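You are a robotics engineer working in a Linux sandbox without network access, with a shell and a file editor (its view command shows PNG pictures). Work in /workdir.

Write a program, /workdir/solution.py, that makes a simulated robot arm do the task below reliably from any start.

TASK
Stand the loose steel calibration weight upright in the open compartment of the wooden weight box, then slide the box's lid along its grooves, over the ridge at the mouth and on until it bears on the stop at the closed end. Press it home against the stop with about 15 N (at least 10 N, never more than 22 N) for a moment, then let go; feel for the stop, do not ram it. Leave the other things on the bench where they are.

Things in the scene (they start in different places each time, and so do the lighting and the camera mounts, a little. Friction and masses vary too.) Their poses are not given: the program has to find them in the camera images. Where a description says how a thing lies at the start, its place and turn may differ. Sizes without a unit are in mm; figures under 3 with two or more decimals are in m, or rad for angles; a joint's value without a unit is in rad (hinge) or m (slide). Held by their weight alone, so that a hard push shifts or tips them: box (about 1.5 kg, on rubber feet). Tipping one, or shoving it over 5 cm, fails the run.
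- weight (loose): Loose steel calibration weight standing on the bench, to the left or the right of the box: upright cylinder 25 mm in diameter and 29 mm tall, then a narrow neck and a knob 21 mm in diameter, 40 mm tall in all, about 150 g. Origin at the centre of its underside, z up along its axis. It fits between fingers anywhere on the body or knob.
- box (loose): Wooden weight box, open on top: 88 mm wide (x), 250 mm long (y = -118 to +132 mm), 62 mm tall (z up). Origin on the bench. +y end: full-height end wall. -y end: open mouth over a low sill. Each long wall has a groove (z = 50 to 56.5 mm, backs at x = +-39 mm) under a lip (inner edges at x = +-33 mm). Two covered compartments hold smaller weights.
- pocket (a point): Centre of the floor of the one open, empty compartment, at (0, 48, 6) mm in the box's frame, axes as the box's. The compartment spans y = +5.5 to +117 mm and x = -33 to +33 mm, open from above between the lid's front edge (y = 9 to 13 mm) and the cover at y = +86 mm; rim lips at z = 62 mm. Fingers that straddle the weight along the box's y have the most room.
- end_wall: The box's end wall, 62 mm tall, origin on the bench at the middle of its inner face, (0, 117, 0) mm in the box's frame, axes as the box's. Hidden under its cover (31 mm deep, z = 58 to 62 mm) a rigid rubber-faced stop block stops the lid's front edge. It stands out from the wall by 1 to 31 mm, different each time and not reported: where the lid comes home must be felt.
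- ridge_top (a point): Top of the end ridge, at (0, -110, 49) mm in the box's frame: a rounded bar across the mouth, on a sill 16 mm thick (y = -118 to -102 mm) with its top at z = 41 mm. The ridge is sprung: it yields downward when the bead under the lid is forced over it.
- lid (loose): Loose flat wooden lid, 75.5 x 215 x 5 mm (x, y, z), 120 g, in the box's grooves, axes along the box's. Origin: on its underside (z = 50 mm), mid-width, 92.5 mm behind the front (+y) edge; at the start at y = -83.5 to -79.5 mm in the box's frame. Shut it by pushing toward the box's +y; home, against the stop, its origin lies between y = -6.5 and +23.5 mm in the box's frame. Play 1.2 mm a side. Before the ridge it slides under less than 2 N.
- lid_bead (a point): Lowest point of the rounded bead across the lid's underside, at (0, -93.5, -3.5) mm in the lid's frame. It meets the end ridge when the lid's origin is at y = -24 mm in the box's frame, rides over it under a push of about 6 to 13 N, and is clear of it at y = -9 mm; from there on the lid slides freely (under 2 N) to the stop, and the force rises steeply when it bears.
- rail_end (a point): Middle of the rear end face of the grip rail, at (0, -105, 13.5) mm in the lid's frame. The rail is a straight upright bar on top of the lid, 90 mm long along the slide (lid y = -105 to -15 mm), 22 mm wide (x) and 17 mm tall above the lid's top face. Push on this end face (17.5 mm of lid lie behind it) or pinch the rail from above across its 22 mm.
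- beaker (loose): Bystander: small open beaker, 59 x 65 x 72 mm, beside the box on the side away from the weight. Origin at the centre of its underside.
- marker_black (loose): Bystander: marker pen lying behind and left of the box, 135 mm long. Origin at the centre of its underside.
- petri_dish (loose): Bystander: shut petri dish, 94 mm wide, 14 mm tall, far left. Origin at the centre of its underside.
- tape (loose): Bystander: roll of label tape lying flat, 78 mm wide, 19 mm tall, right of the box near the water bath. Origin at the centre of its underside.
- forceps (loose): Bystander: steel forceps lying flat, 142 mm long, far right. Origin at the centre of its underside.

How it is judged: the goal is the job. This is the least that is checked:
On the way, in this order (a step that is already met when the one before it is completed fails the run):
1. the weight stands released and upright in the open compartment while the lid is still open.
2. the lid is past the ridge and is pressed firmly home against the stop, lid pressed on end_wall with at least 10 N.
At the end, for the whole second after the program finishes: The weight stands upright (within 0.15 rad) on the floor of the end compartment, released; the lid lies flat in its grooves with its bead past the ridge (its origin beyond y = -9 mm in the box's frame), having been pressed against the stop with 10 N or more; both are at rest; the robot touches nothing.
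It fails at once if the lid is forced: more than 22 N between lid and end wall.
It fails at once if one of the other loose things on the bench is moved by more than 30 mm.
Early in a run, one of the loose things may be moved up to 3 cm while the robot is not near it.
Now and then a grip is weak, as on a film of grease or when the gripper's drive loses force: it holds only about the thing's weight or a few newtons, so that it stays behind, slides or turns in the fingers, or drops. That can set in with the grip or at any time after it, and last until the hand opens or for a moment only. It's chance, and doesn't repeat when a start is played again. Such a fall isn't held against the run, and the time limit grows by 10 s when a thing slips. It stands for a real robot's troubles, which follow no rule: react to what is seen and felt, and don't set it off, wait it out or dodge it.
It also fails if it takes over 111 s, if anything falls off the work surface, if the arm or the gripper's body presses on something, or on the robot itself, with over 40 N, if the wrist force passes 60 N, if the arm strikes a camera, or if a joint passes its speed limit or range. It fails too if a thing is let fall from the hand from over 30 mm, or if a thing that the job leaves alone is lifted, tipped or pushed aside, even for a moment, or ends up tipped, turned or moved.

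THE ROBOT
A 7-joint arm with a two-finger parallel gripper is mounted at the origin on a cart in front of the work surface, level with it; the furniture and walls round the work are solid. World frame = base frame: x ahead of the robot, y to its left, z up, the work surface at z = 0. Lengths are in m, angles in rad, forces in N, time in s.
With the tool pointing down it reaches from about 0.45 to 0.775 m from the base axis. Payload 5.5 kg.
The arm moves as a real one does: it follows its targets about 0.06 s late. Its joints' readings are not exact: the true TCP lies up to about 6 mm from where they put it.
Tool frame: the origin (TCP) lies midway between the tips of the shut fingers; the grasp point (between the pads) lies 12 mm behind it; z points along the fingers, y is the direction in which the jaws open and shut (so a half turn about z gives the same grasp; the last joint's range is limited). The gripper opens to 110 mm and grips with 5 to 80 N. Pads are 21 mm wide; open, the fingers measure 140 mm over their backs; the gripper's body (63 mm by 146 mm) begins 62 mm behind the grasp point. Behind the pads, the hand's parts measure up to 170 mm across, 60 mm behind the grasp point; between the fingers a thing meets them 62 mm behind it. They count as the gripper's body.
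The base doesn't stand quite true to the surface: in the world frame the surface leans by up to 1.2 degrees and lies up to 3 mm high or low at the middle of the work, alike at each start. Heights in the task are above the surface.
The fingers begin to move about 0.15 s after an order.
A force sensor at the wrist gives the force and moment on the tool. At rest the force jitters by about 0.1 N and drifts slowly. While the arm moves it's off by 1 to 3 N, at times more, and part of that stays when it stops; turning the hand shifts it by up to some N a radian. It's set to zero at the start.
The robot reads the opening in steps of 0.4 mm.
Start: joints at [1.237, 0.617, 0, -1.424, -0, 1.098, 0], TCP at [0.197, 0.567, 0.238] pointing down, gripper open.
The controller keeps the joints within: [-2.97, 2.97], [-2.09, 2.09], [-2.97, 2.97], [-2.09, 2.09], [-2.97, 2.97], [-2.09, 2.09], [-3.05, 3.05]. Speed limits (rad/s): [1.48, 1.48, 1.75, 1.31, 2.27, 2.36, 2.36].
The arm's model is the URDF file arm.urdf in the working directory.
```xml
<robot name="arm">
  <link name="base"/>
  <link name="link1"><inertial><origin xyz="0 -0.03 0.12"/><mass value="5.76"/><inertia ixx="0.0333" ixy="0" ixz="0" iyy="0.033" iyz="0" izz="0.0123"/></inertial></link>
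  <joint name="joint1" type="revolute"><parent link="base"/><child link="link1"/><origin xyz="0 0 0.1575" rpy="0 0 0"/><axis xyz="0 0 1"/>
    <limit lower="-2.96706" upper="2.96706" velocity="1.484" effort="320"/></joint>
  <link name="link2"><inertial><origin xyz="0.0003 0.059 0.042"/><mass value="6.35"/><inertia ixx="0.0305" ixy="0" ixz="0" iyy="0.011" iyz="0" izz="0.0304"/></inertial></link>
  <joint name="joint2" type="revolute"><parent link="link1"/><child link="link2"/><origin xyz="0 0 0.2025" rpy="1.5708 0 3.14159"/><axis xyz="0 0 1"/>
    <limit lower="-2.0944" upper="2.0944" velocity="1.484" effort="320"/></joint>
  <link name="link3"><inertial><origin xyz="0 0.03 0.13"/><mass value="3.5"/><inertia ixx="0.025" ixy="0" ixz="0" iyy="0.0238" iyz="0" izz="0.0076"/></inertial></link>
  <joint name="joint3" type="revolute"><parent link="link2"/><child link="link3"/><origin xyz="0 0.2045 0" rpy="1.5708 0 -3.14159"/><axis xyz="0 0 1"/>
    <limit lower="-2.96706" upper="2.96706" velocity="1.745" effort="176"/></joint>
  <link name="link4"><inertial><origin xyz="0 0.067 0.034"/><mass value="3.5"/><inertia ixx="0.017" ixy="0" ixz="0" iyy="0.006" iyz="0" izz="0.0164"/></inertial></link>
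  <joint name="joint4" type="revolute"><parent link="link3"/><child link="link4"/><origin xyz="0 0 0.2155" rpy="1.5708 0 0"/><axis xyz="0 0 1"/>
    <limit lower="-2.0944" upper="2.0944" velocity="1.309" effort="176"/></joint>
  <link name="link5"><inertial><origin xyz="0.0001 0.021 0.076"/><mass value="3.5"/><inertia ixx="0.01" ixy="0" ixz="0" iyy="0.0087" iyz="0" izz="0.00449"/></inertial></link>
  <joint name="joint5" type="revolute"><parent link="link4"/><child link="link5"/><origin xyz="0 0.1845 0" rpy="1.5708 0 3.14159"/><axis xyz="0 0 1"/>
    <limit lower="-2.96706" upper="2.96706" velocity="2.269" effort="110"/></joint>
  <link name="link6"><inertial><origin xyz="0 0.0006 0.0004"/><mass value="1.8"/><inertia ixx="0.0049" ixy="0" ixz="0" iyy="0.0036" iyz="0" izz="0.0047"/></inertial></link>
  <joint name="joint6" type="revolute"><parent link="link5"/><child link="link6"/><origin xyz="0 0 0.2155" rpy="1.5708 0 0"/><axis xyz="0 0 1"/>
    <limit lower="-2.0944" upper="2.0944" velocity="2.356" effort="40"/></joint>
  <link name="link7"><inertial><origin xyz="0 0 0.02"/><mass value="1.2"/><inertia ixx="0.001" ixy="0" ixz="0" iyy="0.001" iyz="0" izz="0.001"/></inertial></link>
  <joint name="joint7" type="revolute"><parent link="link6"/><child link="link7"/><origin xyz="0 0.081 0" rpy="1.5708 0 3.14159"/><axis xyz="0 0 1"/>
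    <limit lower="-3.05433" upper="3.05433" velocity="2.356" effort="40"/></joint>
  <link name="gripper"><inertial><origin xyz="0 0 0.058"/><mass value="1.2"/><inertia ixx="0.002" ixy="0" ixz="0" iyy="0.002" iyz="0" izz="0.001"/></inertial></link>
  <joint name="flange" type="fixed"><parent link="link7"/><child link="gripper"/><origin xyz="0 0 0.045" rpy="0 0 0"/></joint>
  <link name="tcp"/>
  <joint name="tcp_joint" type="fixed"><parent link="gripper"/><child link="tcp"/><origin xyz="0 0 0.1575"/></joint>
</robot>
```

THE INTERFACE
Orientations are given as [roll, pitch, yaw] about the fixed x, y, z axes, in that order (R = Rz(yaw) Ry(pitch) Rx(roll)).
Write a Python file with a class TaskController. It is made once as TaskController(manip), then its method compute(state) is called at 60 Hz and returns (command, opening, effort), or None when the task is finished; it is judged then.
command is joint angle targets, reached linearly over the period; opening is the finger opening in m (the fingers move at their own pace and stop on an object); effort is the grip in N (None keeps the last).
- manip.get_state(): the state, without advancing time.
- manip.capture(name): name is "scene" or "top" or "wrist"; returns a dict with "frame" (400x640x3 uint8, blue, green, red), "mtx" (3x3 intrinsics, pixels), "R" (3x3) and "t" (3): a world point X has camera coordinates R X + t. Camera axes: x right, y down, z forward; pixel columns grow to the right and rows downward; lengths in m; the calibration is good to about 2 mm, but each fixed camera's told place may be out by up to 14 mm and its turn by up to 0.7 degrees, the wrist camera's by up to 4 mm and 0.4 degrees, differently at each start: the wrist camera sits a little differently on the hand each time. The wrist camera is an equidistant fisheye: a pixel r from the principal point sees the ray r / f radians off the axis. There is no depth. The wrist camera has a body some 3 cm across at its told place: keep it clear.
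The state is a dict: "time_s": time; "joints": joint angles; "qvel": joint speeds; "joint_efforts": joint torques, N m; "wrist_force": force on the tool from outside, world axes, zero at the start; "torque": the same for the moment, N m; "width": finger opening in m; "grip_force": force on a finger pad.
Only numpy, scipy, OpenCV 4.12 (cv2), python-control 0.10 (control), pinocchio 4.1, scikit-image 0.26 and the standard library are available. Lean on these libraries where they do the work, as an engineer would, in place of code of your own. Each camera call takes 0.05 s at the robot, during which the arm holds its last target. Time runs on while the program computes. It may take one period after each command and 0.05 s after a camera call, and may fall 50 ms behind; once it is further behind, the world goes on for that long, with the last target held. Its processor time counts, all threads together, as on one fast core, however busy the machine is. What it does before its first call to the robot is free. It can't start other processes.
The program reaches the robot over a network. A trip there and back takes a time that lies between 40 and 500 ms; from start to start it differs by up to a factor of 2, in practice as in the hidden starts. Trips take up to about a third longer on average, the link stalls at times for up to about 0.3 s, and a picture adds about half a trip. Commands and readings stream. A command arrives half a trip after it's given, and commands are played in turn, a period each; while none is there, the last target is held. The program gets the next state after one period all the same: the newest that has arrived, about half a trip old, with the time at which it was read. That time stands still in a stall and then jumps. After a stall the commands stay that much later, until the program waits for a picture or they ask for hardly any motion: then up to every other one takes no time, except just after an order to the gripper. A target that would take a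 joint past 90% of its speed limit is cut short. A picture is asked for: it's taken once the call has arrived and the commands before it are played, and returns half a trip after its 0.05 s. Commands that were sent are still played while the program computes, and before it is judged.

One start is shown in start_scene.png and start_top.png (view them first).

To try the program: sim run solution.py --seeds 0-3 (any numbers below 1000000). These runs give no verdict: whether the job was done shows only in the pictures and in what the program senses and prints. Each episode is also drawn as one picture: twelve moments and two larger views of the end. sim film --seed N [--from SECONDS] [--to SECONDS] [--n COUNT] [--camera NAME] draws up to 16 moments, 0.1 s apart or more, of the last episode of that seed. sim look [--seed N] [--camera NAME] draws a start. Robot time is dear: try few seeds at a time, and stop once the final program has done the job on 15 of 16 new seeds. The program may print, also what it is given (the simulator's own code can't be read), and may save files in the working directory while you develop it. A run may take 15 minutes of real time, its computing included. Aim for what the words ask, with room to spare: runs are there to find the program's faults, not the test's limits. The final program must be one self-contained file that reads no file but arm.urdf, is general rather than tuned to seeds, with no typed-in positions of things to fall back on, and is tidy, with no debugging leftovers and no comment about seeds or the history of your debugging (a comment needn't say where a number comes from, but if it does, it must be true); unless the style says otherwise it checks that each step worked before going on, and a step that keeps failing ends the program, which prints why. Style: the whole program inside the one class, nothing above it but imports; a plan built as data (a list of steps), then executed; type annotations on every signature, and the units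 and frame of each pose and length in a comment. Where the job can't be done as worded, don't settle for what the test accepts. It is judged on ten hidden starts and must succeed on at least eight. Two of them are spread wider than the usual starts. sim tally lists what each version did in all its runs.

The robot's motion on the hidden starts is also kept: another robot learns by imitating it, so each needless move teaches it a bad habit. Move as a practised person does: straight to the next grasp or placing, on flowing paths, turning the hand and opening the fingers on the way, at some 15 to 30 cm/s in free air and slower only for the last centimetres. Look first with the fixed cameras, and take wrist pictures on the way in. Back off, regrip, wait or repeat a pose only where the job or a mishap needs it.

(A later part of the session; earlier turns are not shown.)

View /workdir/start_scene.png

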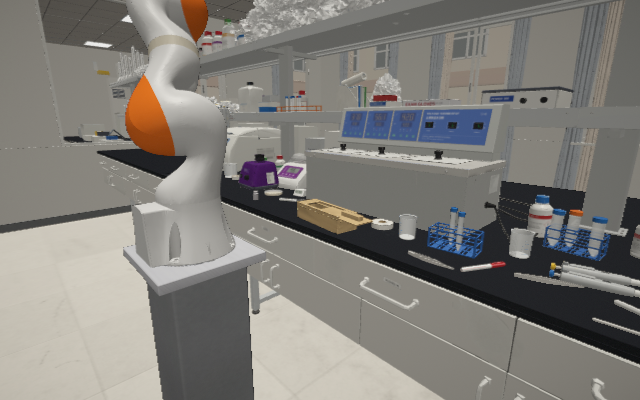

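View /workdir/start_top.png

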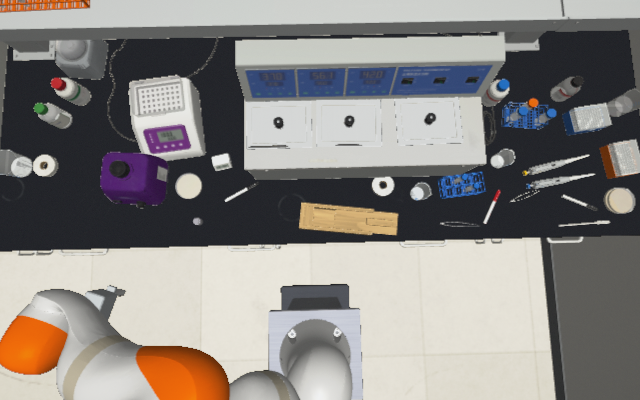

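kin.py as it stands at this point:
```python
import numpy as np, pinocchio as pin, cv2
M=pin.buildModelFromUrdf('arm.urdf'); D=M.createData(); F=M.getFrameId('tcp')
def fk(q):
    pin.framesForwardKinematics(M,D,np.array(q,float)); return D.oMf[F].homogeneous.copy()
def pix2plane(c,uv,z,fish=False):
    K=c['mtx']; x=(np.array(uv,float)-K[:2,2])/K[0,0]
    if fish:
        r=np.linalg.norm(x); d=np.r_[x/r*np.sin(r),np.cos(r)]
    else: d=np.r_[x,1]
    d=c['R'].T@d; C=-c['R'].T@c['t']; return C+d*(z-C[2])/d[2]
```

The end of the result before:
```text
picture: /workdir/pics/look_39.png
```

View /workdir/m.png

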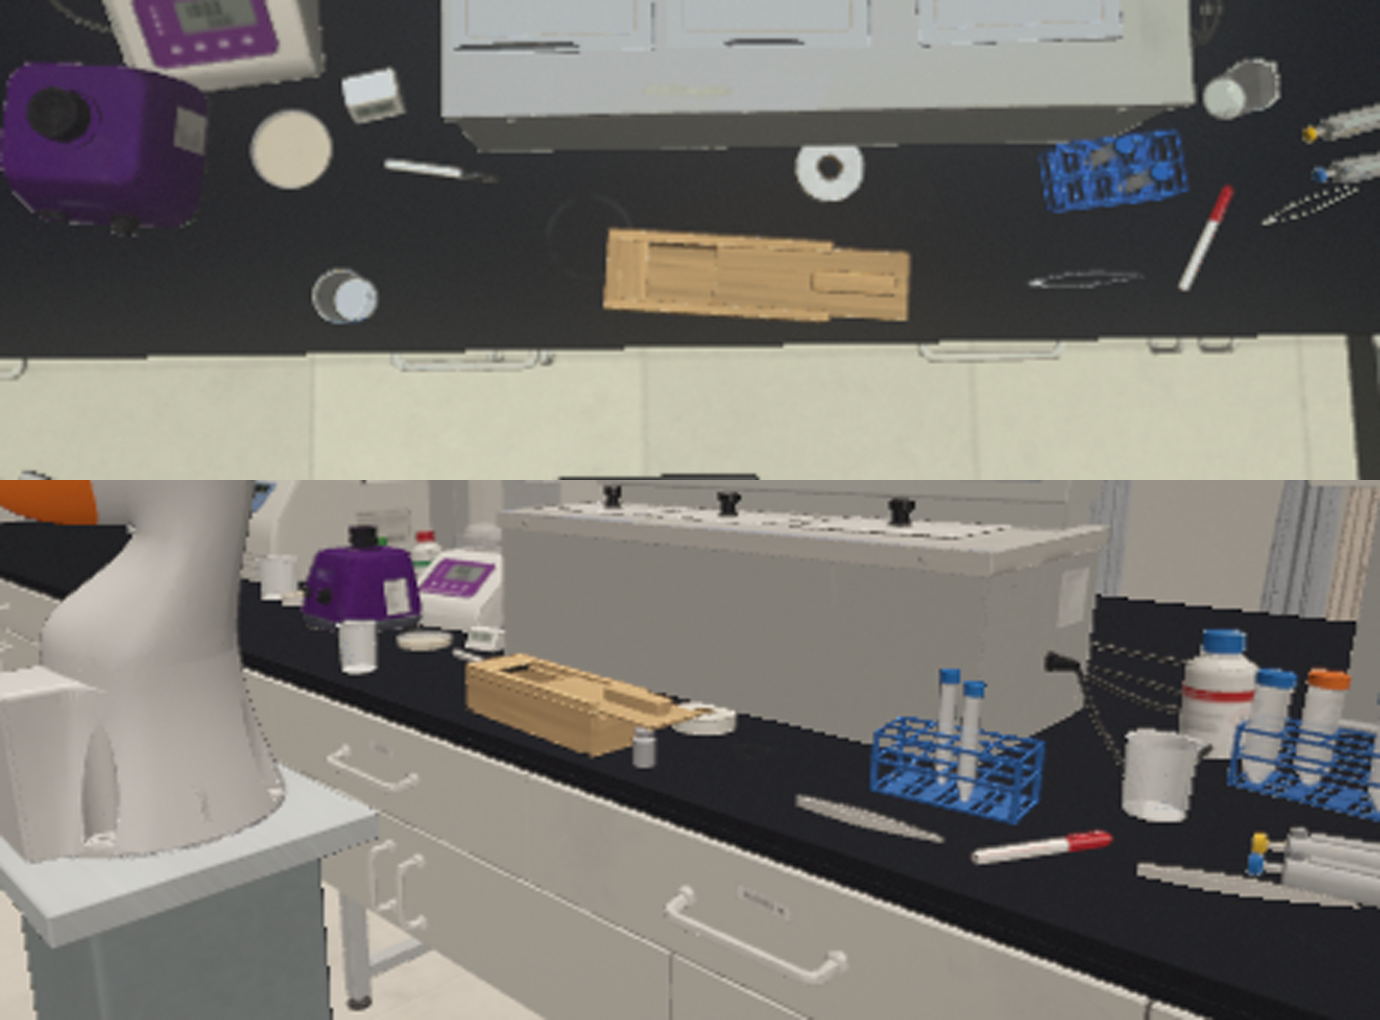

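```bash
cd /workdir; mkdir -p L; time for s in $(seq 100 219); do p=$(sim look --seed $s --camera top | cut -d' ' -f2); mv $p L/top_$s.png; done; i=0; for s in 1 2 3; do i=$((i+1)); cp pics/look_$i.png L/top_$s.png; done; for s in $(seq 4 36); do cp pics/look_$((s+2)).png L/top_$s.png; done; cp pics/look_39.png L/scene_17.png; cp start_top.png L/top_0.png
python -c "
import cv2,numpy as np,pickle
d=pickle.load(open('d/p0.pkl','rb'));a=cv2.imread('L/top_1.png');print(np.abs(a.astype(int)-d['top']['frame']).mean())"
```

```text
0.78584765625

real	3m20.377s
user	0m3.113s
sys	0m0.746s
```

```bash
cd /workdir; cat > stat.py <<'E'
from kin import *
import pickle,glob
from skimage import measure
d=pickle.load(open('d/p0.pkl','rb'));t=d['top']
rows=[];crops=[]
for f in sorted(glob.glob('L/top_*.png'),key=lambda s:int(s[6:-4])):
    s=int(f[6:-4]);im=cv2.imread(f);h=cv2.cvtColor(im,cv2.COLOR_BGR2HSV)
    m=((h[...,0]>8)&(h[...,0]<28)&(h[...,1]>75)&(h[...,2]>80)).astype(np.uint8);m[:150]=0;m[255:]=0
    n,l,st,c=cv2.connectedComponentsWithStats(m);k=1+np.argmax(st[1:,4]);v,u=np.nonzero(l==k)
    P=np.array([pix2plane(t,p,.055)[:2] for p in cv2.convexHull(np.c_[u,v])[:,0]],np.float32)
    (cx,cy),(a,b),ang=cv2.minAreaRect(P*1000)
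    if a>b: ang+=90
    ang=np.radians((ang+90)%180-90);ey=np.array([-np.sin(ang),np.cos(ang)]);o=np.array([cx,cy])/1000+.036*ey
    g=im.max(2);th=cv2.morphologyEx(g,cv2.MORPH_TOPHAT,cv2.getStructuringElement(cv2.MORPH_ELLIPSE,(41,41)))
    mm=cv2.morphologyEx(((th>30)&(cv2.dilate(m,np.ones((3,3)))==0)).astype(np.uint8),cv2.MORPH_OPEN,cv2.getStructuringElement(cv2.MORPH_ELLIPSE,(5,5)))
    cs=[]
    for r in measure.regionprops(measure.label(mm)):
        X=pix2plane(t,r.centroid[::-1],.025)
        if 30<r.area<110 and r.axis_major_length<14 and .36<X[0]<.61 and -.5<X[1]<.55: cs.append((X,r))
    if len(cs)!=1: print(s,[(c[0].round(3),c[1].area) for c in cs]);crops.append(cv2.putText(cv2.resize(im[140:260,140:520],None,fx=2,fy=2),str(s),(5,20),0,.7,(0,0,255),2));continue
    w=cs[0][0][:2];wb=[(w-o)@np.array([np.cos(ang),np.sin(ang)]),(w-o)@ey]
    rows.append([s,*o,ang,*w,*wb,np.linalg.norm(o+.048*ey),cs[0][1].area,max(a,b),min(a,b),(o-.187*ey)[0]])
R=np.array(rows);np.set_printoptions(precision=3,suppress=True,linewidth=150)
print(len(R));print(np.percentile(R,[0,5,25,50,75,95,100],axis=0))
print(R[R[:,4]>.54]);print(R[(R[:,7]>-.25)&(R[:,7]<.18)])
np.save('d/stat.npy',R)
if len(crops)%2:crops.append(crops[0]*0)
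cv2.imwrite('m.png',np.vstack([np.hstack(crops[i:i+2]) for i in range(0,len(crops),2)]))
E
mv stat.py stats_.py; python stats_.py
```

View /workdir/m.png

```text
7 [(array([0.6  , 0.319, 0.025]), np.float64(39.0)), (array([0.46 , 0.429, 0.025]), np.float64(57.0))]
17 []
20 [(array([ 0.56 , -0.439,  0.025]), np.float64(32.0)), (array([0.452, 0.288, 0.025]), np.float64(58.0))]
23 [(array([0.568, 0.283, 0.025]), np.float64(34.0)), (array([0.559, 0.331, 0.025]), np.float64(34.0)), (array([0.506, 0.252, 0.025]), np.float64(54.0))]
33 [(array([0.526, 0.271, 0.025]), np.float64(32.0)), (array([0.475, 0.354, 0.025]), np.float64(63.0))]
112 []
119 [(array([0.509, 0.28 , 0.025]), np.float64(34.0)), (array([ 0.46 , -0.415,  0.025]), np.float64(65.0))]
136 [(array([0.521, 0.276, 0.025]), np.float64(32.0)), (array([ 0.507, -0.296,  0.025]), np.float64(50.0))]
159 [(array([0.519, 0.268, 0.025]), np.float64(44.0)), (array([ 0.407, -0.281,  0.025]), np.float64(51.0))]
160 [(array([0.527, 0.309, 0.025]), np.float64(32.0)), (array([ 0.435, -0.4  ,  0.025]), np.float64(54.0))]
168 [(array([0.551, 0.537, 0.025]), np.float64(60.0)), (array([ 0.418, -0.44 ,  0.025]), np.float64(60.0))]
174 [(array([0.586, 0.522, 0.025]), np.float64(105.0)), (array([ 0.369, -0.465,  0.025]), np.float64(60.0))]
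176 [(array([0.566, 0.238, 0.025]), np.float64(50.0)), (array([0.505, 0.244, 0.025]), np.float64(52.0))]
177 [(array([0.527, 0.23 , 0.025]), np.float64(35.0)), (array([0.522, 0.531, 0.025]), np.float64(50.0)), (array([0.508, 0.274, 0.025]), np.float64(35.0)), (array([0.438, 0.186, 0.025]), np.float64(44.0))]
181 [(array([0.567, 0.307, 0.025]), np.float64(42.0)), (array([0.515, 0.29 , 0.025]), np.float64(54.0))]
187 [(array([ 0.592, -0.135,  0.025]), np.float64(67.0)), (array([0.543, 0.547, 0.025]), np.float64(54.0)), (array([ 0.373, -0.406,  0.025]), np.float64(60.0))]
188 [(array([0.526, 0.544, 0.025]), np.float64(60.0)), (array([ 0.411, -0.46 ,  0.025]), np.float64(54.0))]
192 [(array([0.486, 0.532, 0.025]), np.float64(50.0)), (array([ 0.406, -0.315,  0.025]), np.float64(59.0))]
139
[[  0.      0.416  -0.132  -0.309   0.363  -0.485  -0.191  -0.591   0.41   36.    325.152  86.802   0.371]
 [  7.8     0.426  -0.078  -0.278   0.385  -0.436  -0.124  -0.545   0.426  46.    327.491  89.485   0.388]
 [102.5     0.442  -0.012  -0.193   0.426  -0.356  -0.036  -0.373   0.451  50.    330.174  91.008   0.423]
 [140.      0.459   0.038  -0.018   0.459   0.239   0.013   0.166   0.474  57.    332.534  92.149   0.448]
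 [181.      0.473   0.095   0.099   0.504   0.369   0.067   0.309   0.496  60.    335.016  93.211   0.485]
 [212.1     0.496   0.15    0.245   0.541   0.439   0.133   0.445   0.513  66.    338.457  94.588   0.514]
 [219.      0.519   0.213   0.285   0.57    0.459   0.185   0.532   0.561  70.    340.751  96.629   0.524]]
[[ 10.      0.474   0.015  -0.202   0.542  -0.348   0.139  -0.342   0.488  59.    331.508  92.976   0.437]
 [ 27.      0.475   0.13   -0.143   0.546   0.288   0.048   0.166   0.514  56.    328.426  90.048   0.448]
 [117.      0.427  -0.044  -0.125   0.545   0.413   0.06    0.468   0.433  67.    332.201  90.809   0.404]
 [122.      0.462   0.021  -0.169   0.557   0.426   0.026   0.415   0.475  51.    335.544  92.964   0.43 ]
 [162.      0.433  -0.058   0.155   0.541   0.361   0.171   0.397   0.426  63.    328.253  90.409   0.462]
 [196.      0.446   0.057   0.247   0.556   0.255   0.155   0.166   0.446  55.    335.552  92.761   0.491]
 [198.      0.443   0.085   0.021   0.57    0.261   0.13    0.173   0.462  56.    328.423  90.201   0.447]
 [199.      0.467   0.105  -0.24    0.547   0.327   0.024   0.234   0.502  46.    336.846  93.139   0.423]
 [210.      0.43   -0.009   0.068   0.54    0.264   0.128   0.265   0.429  54.    332.015  90.908   0.443]]
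[[ 13.      0.447  -0.044  -0.143   0.448  -0.296   0.037  -0.249   0.454  49.    335.71   91.681   0.42 ]
 [ 27.      0.475   0.13   -0.143   0.546   0.288   0.048   0.166   0.514  56.    328.426  90.048   0.448]
 [ 30.      0.501  -0.023   0.025   0.518  -0.269   0.01   -0.247   0.501  50.    328.468  91.384   0.506]
 [ 31.      0.45   -0.054  -0.038   0.531  -0.283   0.09   -0.226   0.452  47.    329.837  88.811   0.443]
 [121.      0.416  -0.021   0.035   0.428  -0.237   0.004  -0.216   0.415  36.    325.152  89.487   0.423]
 [149.      0.433   0.112   0.096   0.514   0.259   0.094   0.138   0.458  53.    334.352  91.865   0.451]
 [190.      0.468  -0.077   0.06    0.45   -0.323  -0.033  -0.245   0.466  57.    326.794  92.392   0.479]
 [196.      0.446   0.057   0.247   0.556   0.255   0.155   0.166   0.446  55.    335.552  92.761   0.491]
 [197.      0.471   0.104  -0.017   0.506   0.27    0.032   0.166   0.496  50.    326.514  93.722   0.468]
 [198.      0.443   0.085   0.021   0.57    0.261   0.13    0.173   0.462  56.    328.423  90.201   0.447]
 [202.      0.485   0.08    0.092   0.389   0.228  -0.081   0.157   0.497  48.    334.36   93.557   0.502]
 [216.      0.519   0.138   0.021   0.413   0.191  -0.105   0.055   0.55   50.    327.068  93.155   0.523]]
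```

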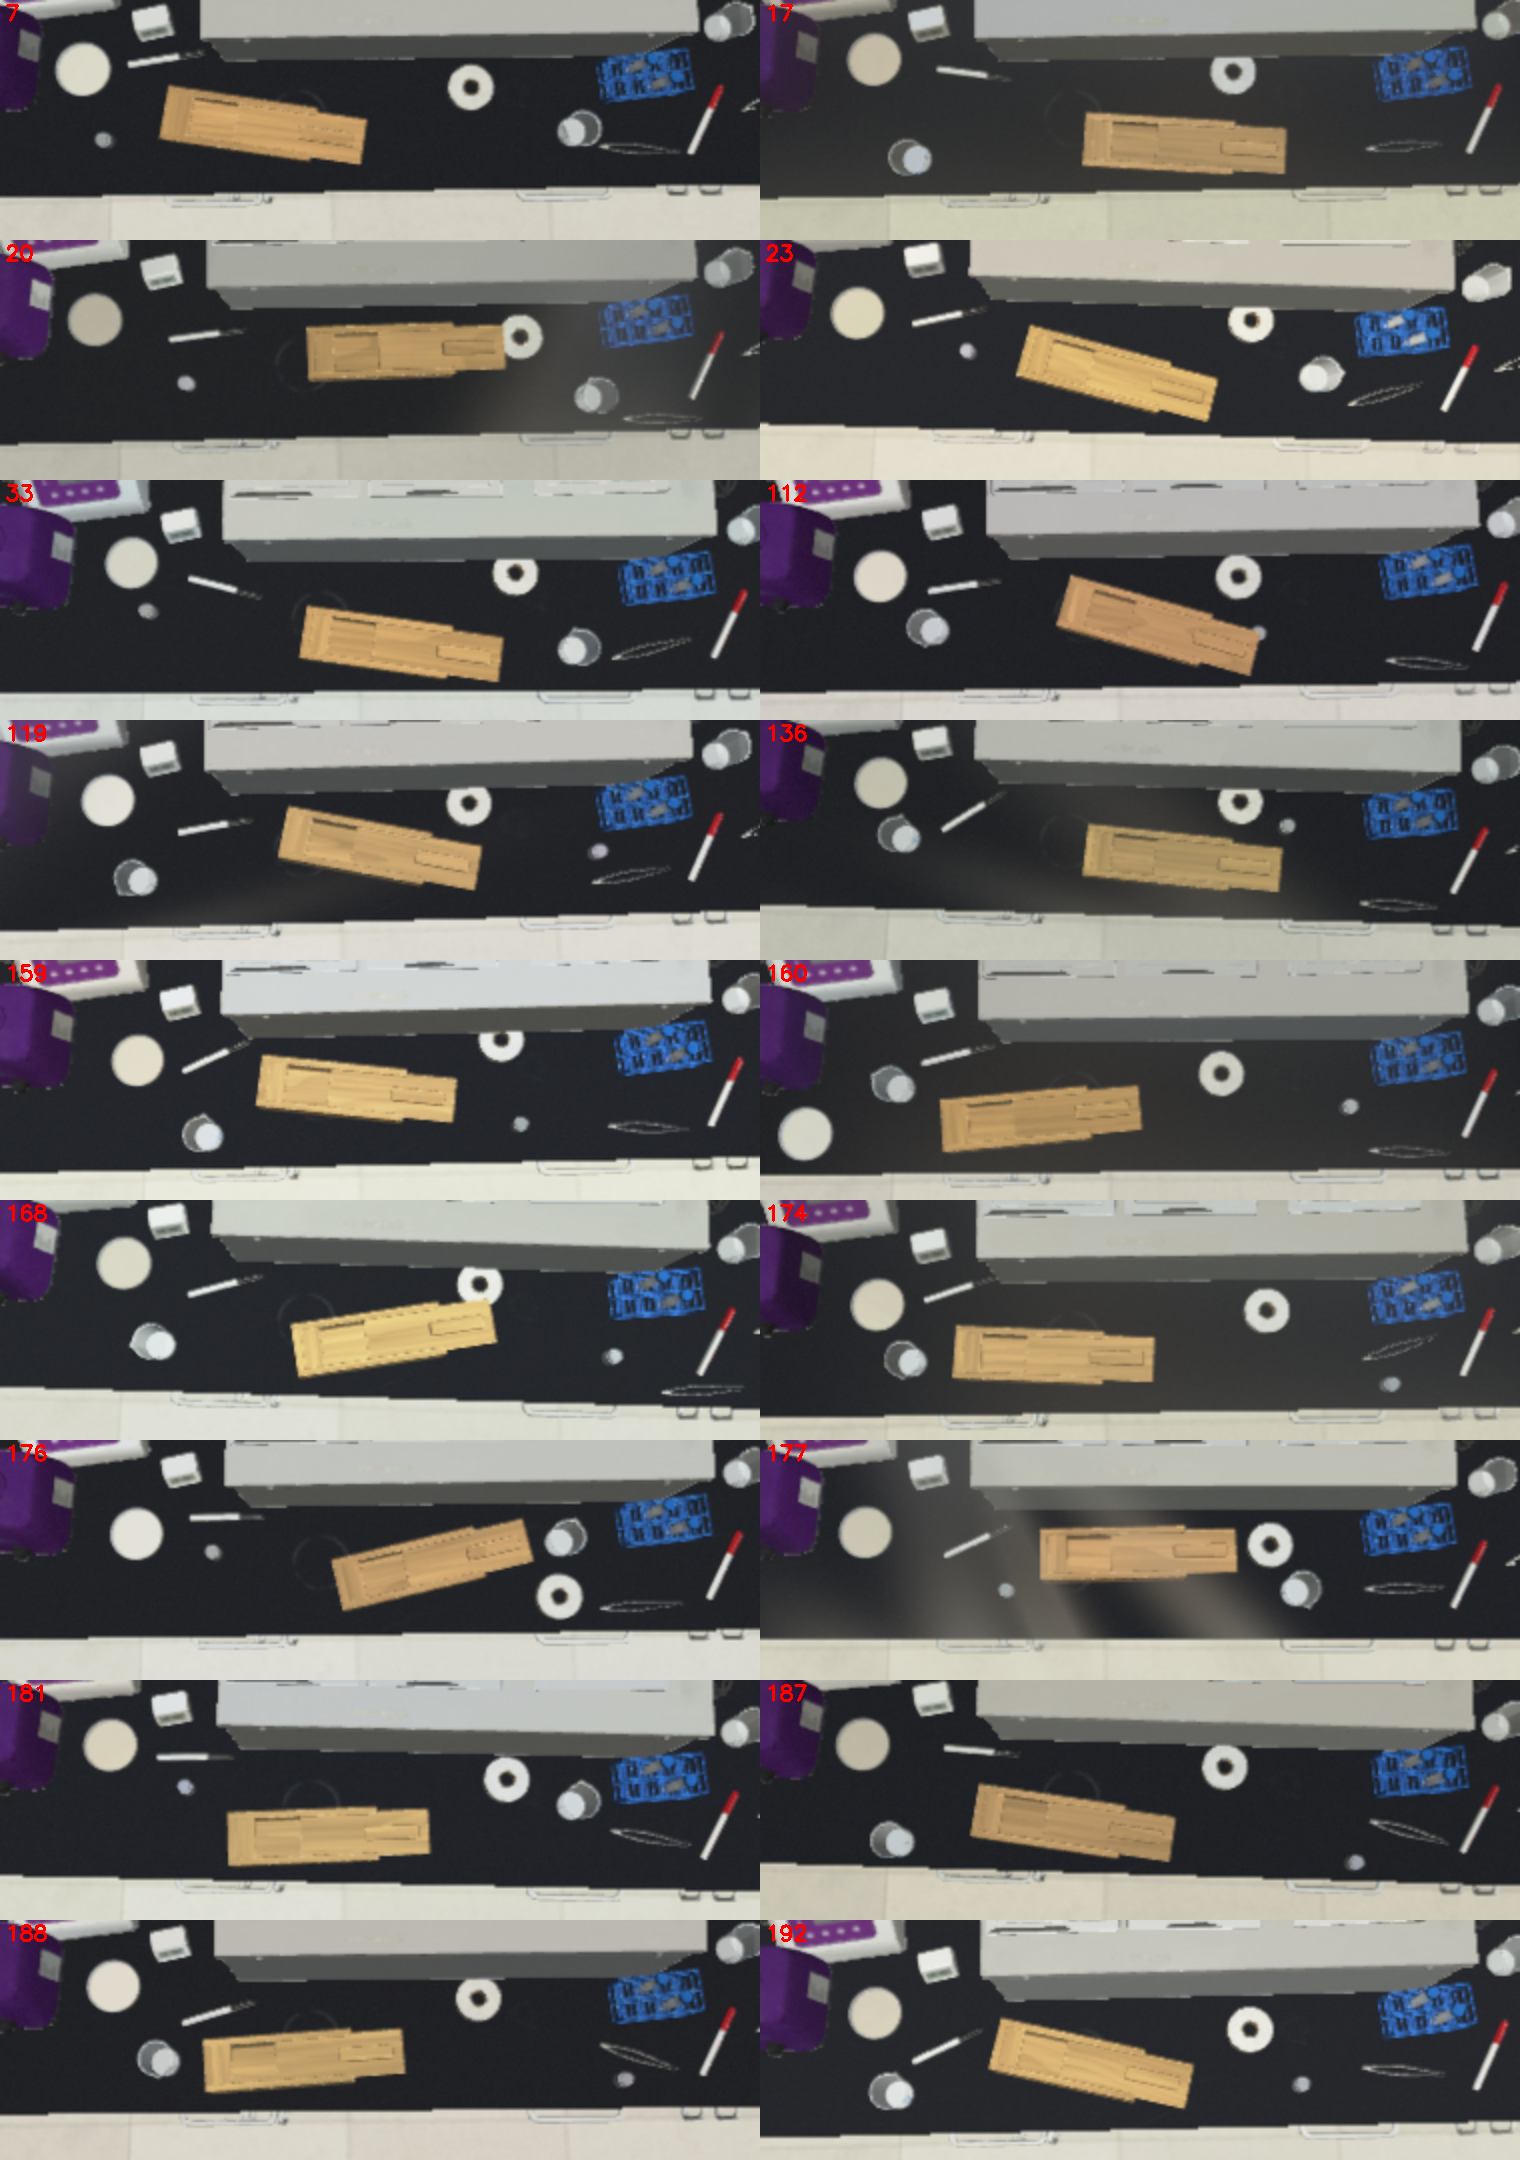

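```bash
cd /workdir; cat >> kin.py <<'E'
def rot(yaw,lean=0): return pin.rpy.rpyToMatrix(np.pi,-lean,yaw)
def ik(p,R,q,q3):
    q=np.array(q,float);q[2]=q3;fr=[0,1,3,4,5,6]
    for i in range(50):
        J=pin.computeFrameJacobian(M,D,q,F,pin.LOCAL_WORLD_ALIGNED);T=fk(q)
        e=np.r_[p-T[:3,3],pin.log3(R@T[:3,:3].T)]
        if np.abs(e).max()<1e-6:break
        d=np.linalg.solve(J[:,fr],e);q[fr]+=d*min(1,.3/np.abs(d).max())
    return q
E
python -c "
from kin import *
np.set_printoptions(precision=3,suppress=True)
for p in [(.42,0,.02),(.42,0,.1),(.5,0,.06),(.65,0,.02)]:
  q=[0,.6,0,-1.8,0,.8,-3.1]
  for q3 in [0,.2,.4,.6,.8,1,1.2]:
    q=ik(np.array(p),rot(0),q,q3);print(p,q)
"
```

```text
(0.42, 0, 0.02) [-0.     0.717  0.    -2.056 -0.     0.368 -3.142]
(0.42, 0, 0.02) [-0.168  0.728  0.2   -2.056 -0.356  0.389 -2.829]
(0.42, 0, 0.02) [-0.334  0.763  0.4   -2.056 -0.666  0.45  -2.563]
(0.42, 0, 0.02) [-0.496  0.826  0.6   -2.056 -0.92   0.549 -2.361]
(0.42, 0, 0.02) [-0.649  0.925  0.8   -2.056 -1.127  0.687 -2.216]
(0.42, 0, 0.02) [-0.788  1.073  1.    -2.056 -1.306  0.873 -2.119]
(0.42, 0, 0.02) [-0.903  1.282  1.2   -2.056 -1.471  1.115 -2.066]
(0.42, 0, 0.1) [-0.     0.523  0.    -2.065 -0.     0.553 -3.142]
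(0.42, 0, 0.1) [-0.167  0.532  0.2   -2.065 -0.19   0.562 -2.974]
(0.42, 0, 0.1) [-0.333  0.558  0.4   -2.065 -0.381  0.588 -2.808]
(0.42, 0, 0.1) [-0.493  0.606  0.6   -2.065 -0.572  0.637 -2.645]
(0.42, 0, 0.1) [-0.645  0.684  0.8   -2.065 -0.763  0.715 -2.487]
(0.42, 0, 0.1) [-0.783  0.801  1.    -2.065 -0.954  0.834 -2.34 ]
(0.42, 0, 0.1) [-0.897  0.975  1.2   -2.065 -1.143  1.012 -2.213]
(0.5, 0, 0.06) [ 0.     0.72   0.    -1.83  -0.     0.591 -3.142]
(0.5, 0, 0.06) [-0.154  0.731  0.2   -1.83  -0.236  0.604 -2.951]
(0.5, 0, 0.06) [-0.306  0.763  0.4   -1.83  -0.465  0.643 -2.769]
(0.5, 0, 0.06) [-0.452  0.819  0.6   -1.83  -0.685  0.711 -2.602]
(0.5, 0, 0.06) [-0.588  0.907  0.8   -1.83  -0.893  0.812 -2.457]
(0.5, 0, 0.06) [-0.708  1.032  1.    -1.83  -1.09   0.952 -2.338]
(0.5, 0, 0.06) [-0.805  1.203  1.2   -1.83  -1.279  1.138 -2.251]
(0.65, 0, 0.02) [ 0.     1.025  0.    -1.302 -0.     0.815 -3.142]
(0.65, 0, 0.02) [-0.118  1.035  0.2   -1.302 -0.234  0.827 -2.996]
(0.65, 0, 0.02) [-0.233  1.066  0.4   -1.302 -0.465  0.865 -2.859]
(0.65, 0, 0.02) [-0.342  1.119  0.6   -1.302 -0.688  0.928 -2.735]
(0.65, 0, 0.02) [-0.44   1.195  0.8   -1.302 -0.903  1.016 -2.631]
(0.65, 0, 0.02) [-0.523  1.294  1.    -1.302 -1.11   1.128 -2.55 ]
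(0.65, 0, 0.02) [-0.586  1.415  1.2   -1.302 -1.311  1.262 -2.496]
```

```bash
cd /workdir; cat > p1.py <<'E'
import numpy as np, pickle, cv2, pinocchio as pin, os
from scipy.ndimage import convolve1d
class TaskController:
    def __init__(s, m):
        s.m=m; s.M=pin.buildModelFromUrdf('arm.urdf'); s.D=s.M.createData(); s.F=s.M.getFrameId('tcp'); s.g=s.run(); s.op=.11; s.eff=20; s.pics=[]; s.log=[]
    def fk(s,q):
        pin.framesForwardKinematics(s.M,s.D,np.array(q,float)); return s.D.oMf[s.F].homogeneous.copy()
    def ik(s,P,q):
        q=q.copy(); n=np.arctan2(P[1],P[0])+np.pi-P[3]; ex=np.logaddexp(0,(abs(n)-2.85)*8)/8; q[2]=-np.sign(n)*ex/.85
        R=pin.rpy.rpyToMatrix(np.pi,-P[4],P[3]);fr=[0,1,3,4,5,6]
        for i in range(20):
            J=pin.computeFrameJacobian(s.M,s.D,q,s.F,pin.LOCAL_WORLD_ALIGNED);T=s.fk(q)
            e=np.r_[P[:3]-T[:3,3],pin.log3(R@T[:3,:3].T)]
            if np.abs(e).max()<1e-6:break
            d=np.linalg.solve(J[:,fr],e);q[fr]+=d*min(1,.3/np.abs(d).max())
        return q
    def move(s,*legs,stop=None):
        pts=[s.P]
        for P,v in legs:
            P=np.array(P,float);d=P-pts[-1];n=int(60*max(np.linalg.norm(d[:3])/v,abs(d[3])/1.1))+1
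            pts+=list(np.linspace(pts[-1],P,n+1)[1:])
        w=np.hanning(25);w/=w.sum()
        for P in convolve1d(np.pad(np.array(pts),((12,12),(0,0)),'edge'),w,axis=0,mode='nearest'):
            s.P=P;s.q=s.ik(P,s.q);yield
            if stop and stop(): return
    def wait(s,t):
        for i in range(int(t*60)):yield
    def pic(s,n='wrist'):
        c=s.m.capture(n);c['st']=s.m.get_state();c['q']=s.q.copy();c['P']=s.P.copy();s.pics.append(c);return c
    def compute(s, st):
        s.st=st
        try: next(s.g)
        except StopIteration:
            pickle.dump((s.pics,s.log),open(f'd/{s.name}.pkl','wb'));return None
        s.log.append((dict(st),s.P.copy(),s.op))
        return s.q,s.op,s.eff
    def run(s):
        s.name='p1';s.q=s.st['joints'].copy();s.P=np.r_[s.fk(s.q)[:3,3],1.237+np.pi,0]
        s.pic('top');Y=2*np.pi
        s.op=.06
        yield from s.move(([.42,.42,.2,Y,0],.3),([.5066,.388,.1,Y,0],.25))
        s.pic();yield from s.wait(.5);s.pic()
        yield from s.move(([.5066,.388,.06,Y,0],.1));s.pic()
        yield from s.move(([.5066,.388,.12,Y,0],.2),([.457,.085,.12,Y+.3,0],.3));s.pic()
        for o in [.11,.04,.025,0]:
            s.op=o;yield from s.wait(.8);s.pic()
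        yield from s.move(([.51,-.14,.1,Y+.3,0],.3));s.pic()
E
sim run p1.py --seeds 1; python -c "
import pickle,cv2,numpy as np
p,l=pickle.load(open('d/p1.pkl','rb'));f=[c['frame'] for c in p[1:]]
cv2.imwrite('m.png',np.vstack([np.hstack(f[i:i+3]) for i in (0,3,6)]))
for c in p:print(c['st']['time_s'],c['st']['width'],c['st']['wrist_force'],np.abs(c['st']['joints']-c['q']).max())"
```

View /workdir/m.png

```text
seed 1: ran (15.21 s)
  peaks (forces smoothed over 0.04 s; joint_speed as a share of its limit): {'wrist_N': 3.94, 'joint_speed': 0.86}
seed 1 drawn, picture: /workdir/pics/film_2_1.png
1 run
0.2583 0.110528 [-0.10883216  0.09537078 -0.08532546] 5.5228624056219726e-05
3.3583 0.05984 [-0.24727269  0.82894765  0.03981763] 4.8409728037102084e-05
4.2333 0.05984 [-0.03844186  0.48956074  0.24525742] 5.42033312225243e-05
5.4333 0.05984 [0.14446251 0.66657242 0.18420603] 4.6341049456777306e-05
7.5583 0.05984 [-0.11498109  0.76464517 -0.00561014] 0.00016349210729121877
8.7167 0.10982399999999999 [-0.15788666  0.83187478 -0.05949738] 2.821663854013501e-05
9.8917 0.040128 [0.10365901 0.76824664 0.14252639] 3.1596989269355724e-05
11.075 0.024992 [-0.04707137  0.71334869  0.03596418] 6.635965635470864e-05
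12.2333 0.000352 [-0.17457009  0.77676192  0.01470746] 4.176763963803509e-05
13.8 0.000352 [-0.04567515  0.95916755  0.0548595 ] 0.00014030494197936338
```

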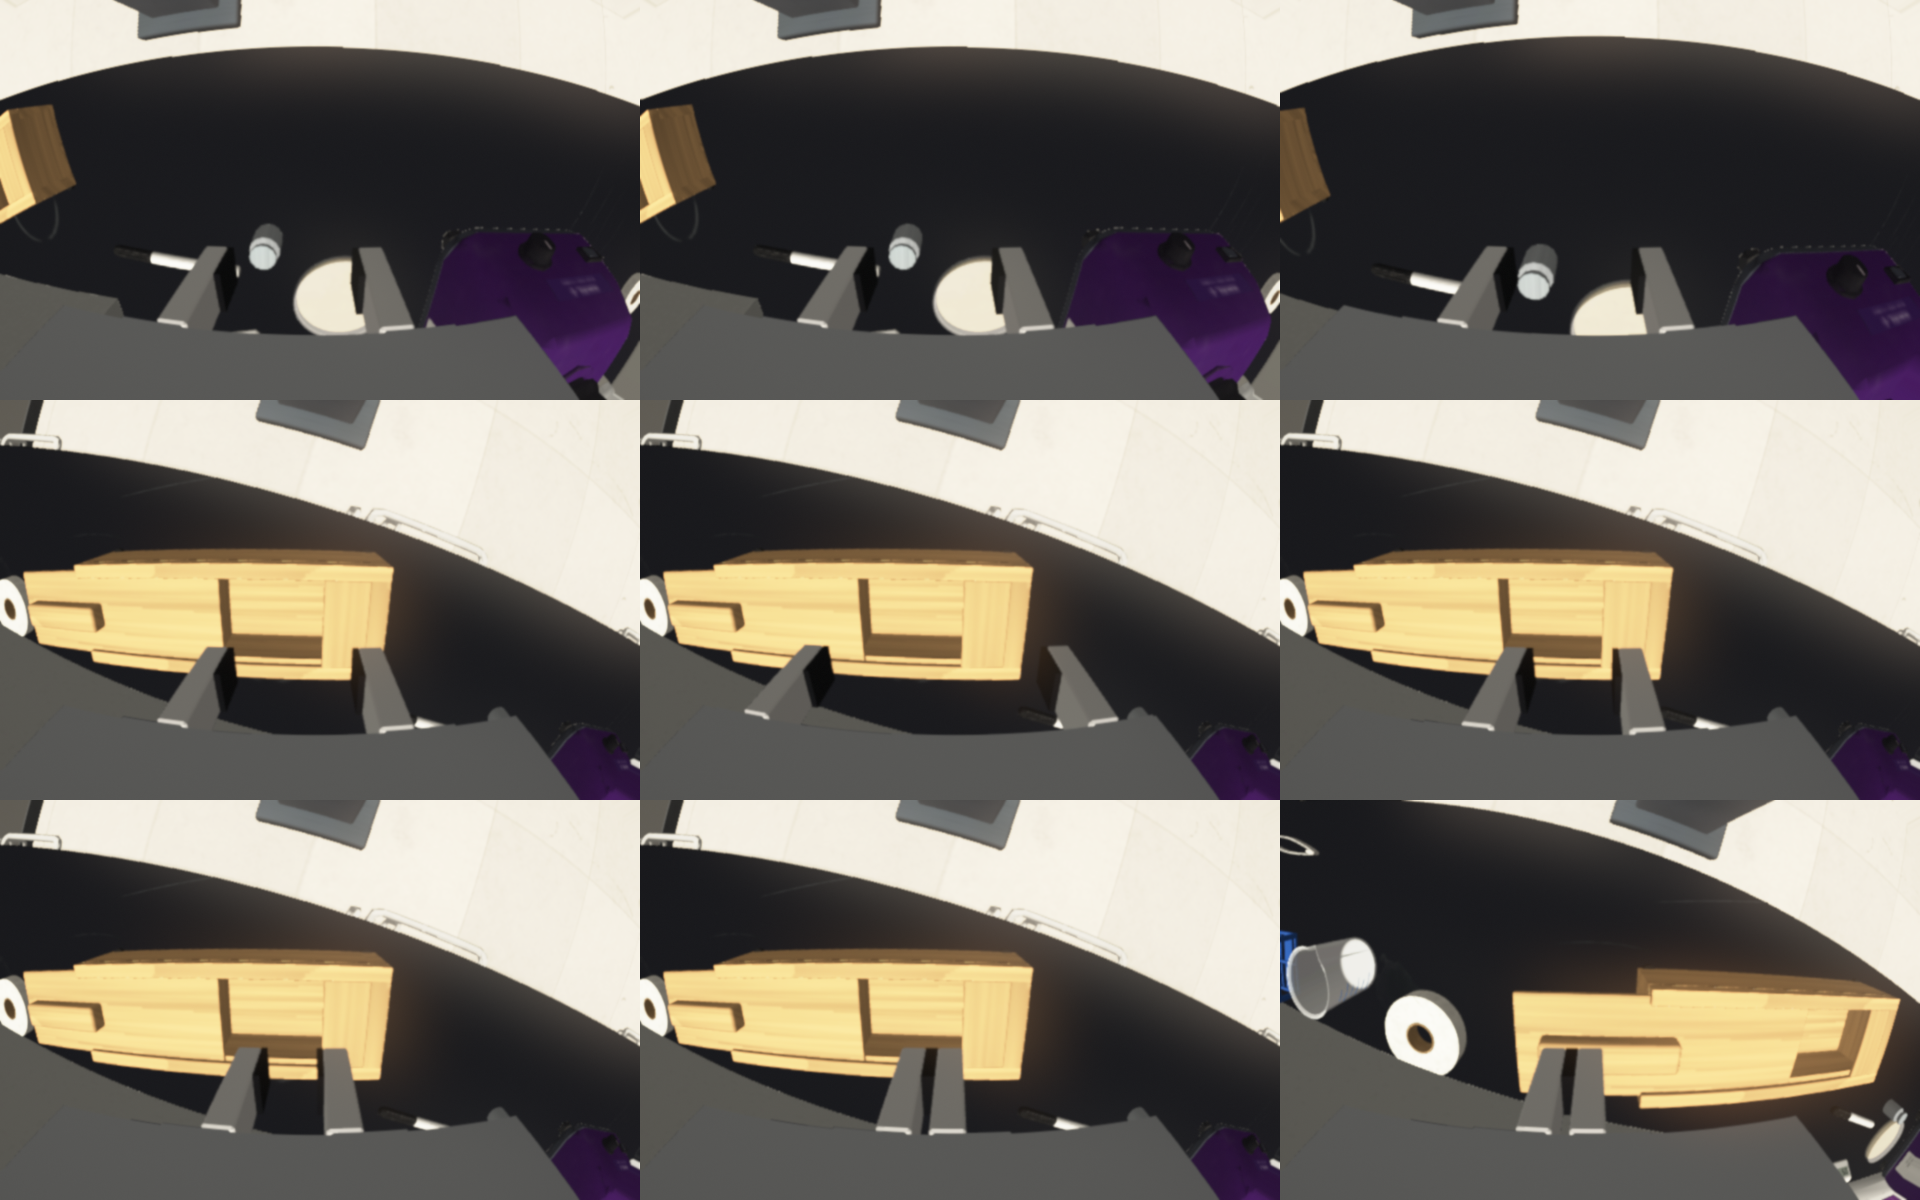

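```bash
cd /workdir; cat >> kin.py <<'E'
def proj(c,X,fish=True):
    Y=np.atleast_2d(X)@c['R'].T+c['t'];r=np.linalg.norm(Y[:,:2],axis=1)
    s=np.arctan2(r,Y[:,2])/r if fish else 1/Y[:,2]
    return Y[:,:2]*s[:,None]*c['mtx'][0,0]+c['mtx'][:2,2]
E
python -c "
from kin import *
import pickle
np.set_printoptions(precision=4,suppress=True)
p,l=pickle.load(open('d/p1.pkl','rb'));o=[]
for i in (1,3,5,8):
    c=p[i];T=fk(c['q']);w=c['st']['width']/2
    C=np.eye(4);C[:3,:3]=c['R'].T;C[:3,3]=-c['R'].T@c['t'];print((np.linalg.inv(T)@C)[:3].ravel())
    im=cv2.resize(cv2.convertScaleAbs(c['frame'][215:345,100:490],alpha=1.5),None,fx=4,fy=4,interpolation=cv2.INTER_CUBIC)
    for s in(1,-1):
      for y in (w,w+.015):
        for z in np.arange(0,-.075,-.01):
          u=(proj(c,(T@[-.0105,s*y,z,1])[:3])[0]-[100,215]+.5)*4-.5;cv2.circle(im,tuple(u.round().astype(int)),2,(0,0,255),-1)
    o.append(im)
cv2.imwrite('m.png',np.vstack(o))"
```

View /workdir/m.png

```text
[ 0.0006  0.9527  0.3039 -0.0786 -1.      0.0004  0.0008 -0.0099  0.0007
 -0.3039  0.9527 -0.1379]
[ 0.0003  0.9527  0.304  -0.0787 -1.      0.0001  0.0006 -0.01    0.0005
 -0.304   0.9527 -0.138 ]
[ 0.0003  0.9526  0.3042 -0.0786 -1.      0.0001  0.0004 -0.01    0.0004
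 -0.3042  0.9526 -0.1381]
[ 0.0003  0.9526  0.3042 -0.0786 -1.      0.0001  0.0004 -0.01    0.0004
 -0.3042  0.9526 -0.1381]
```

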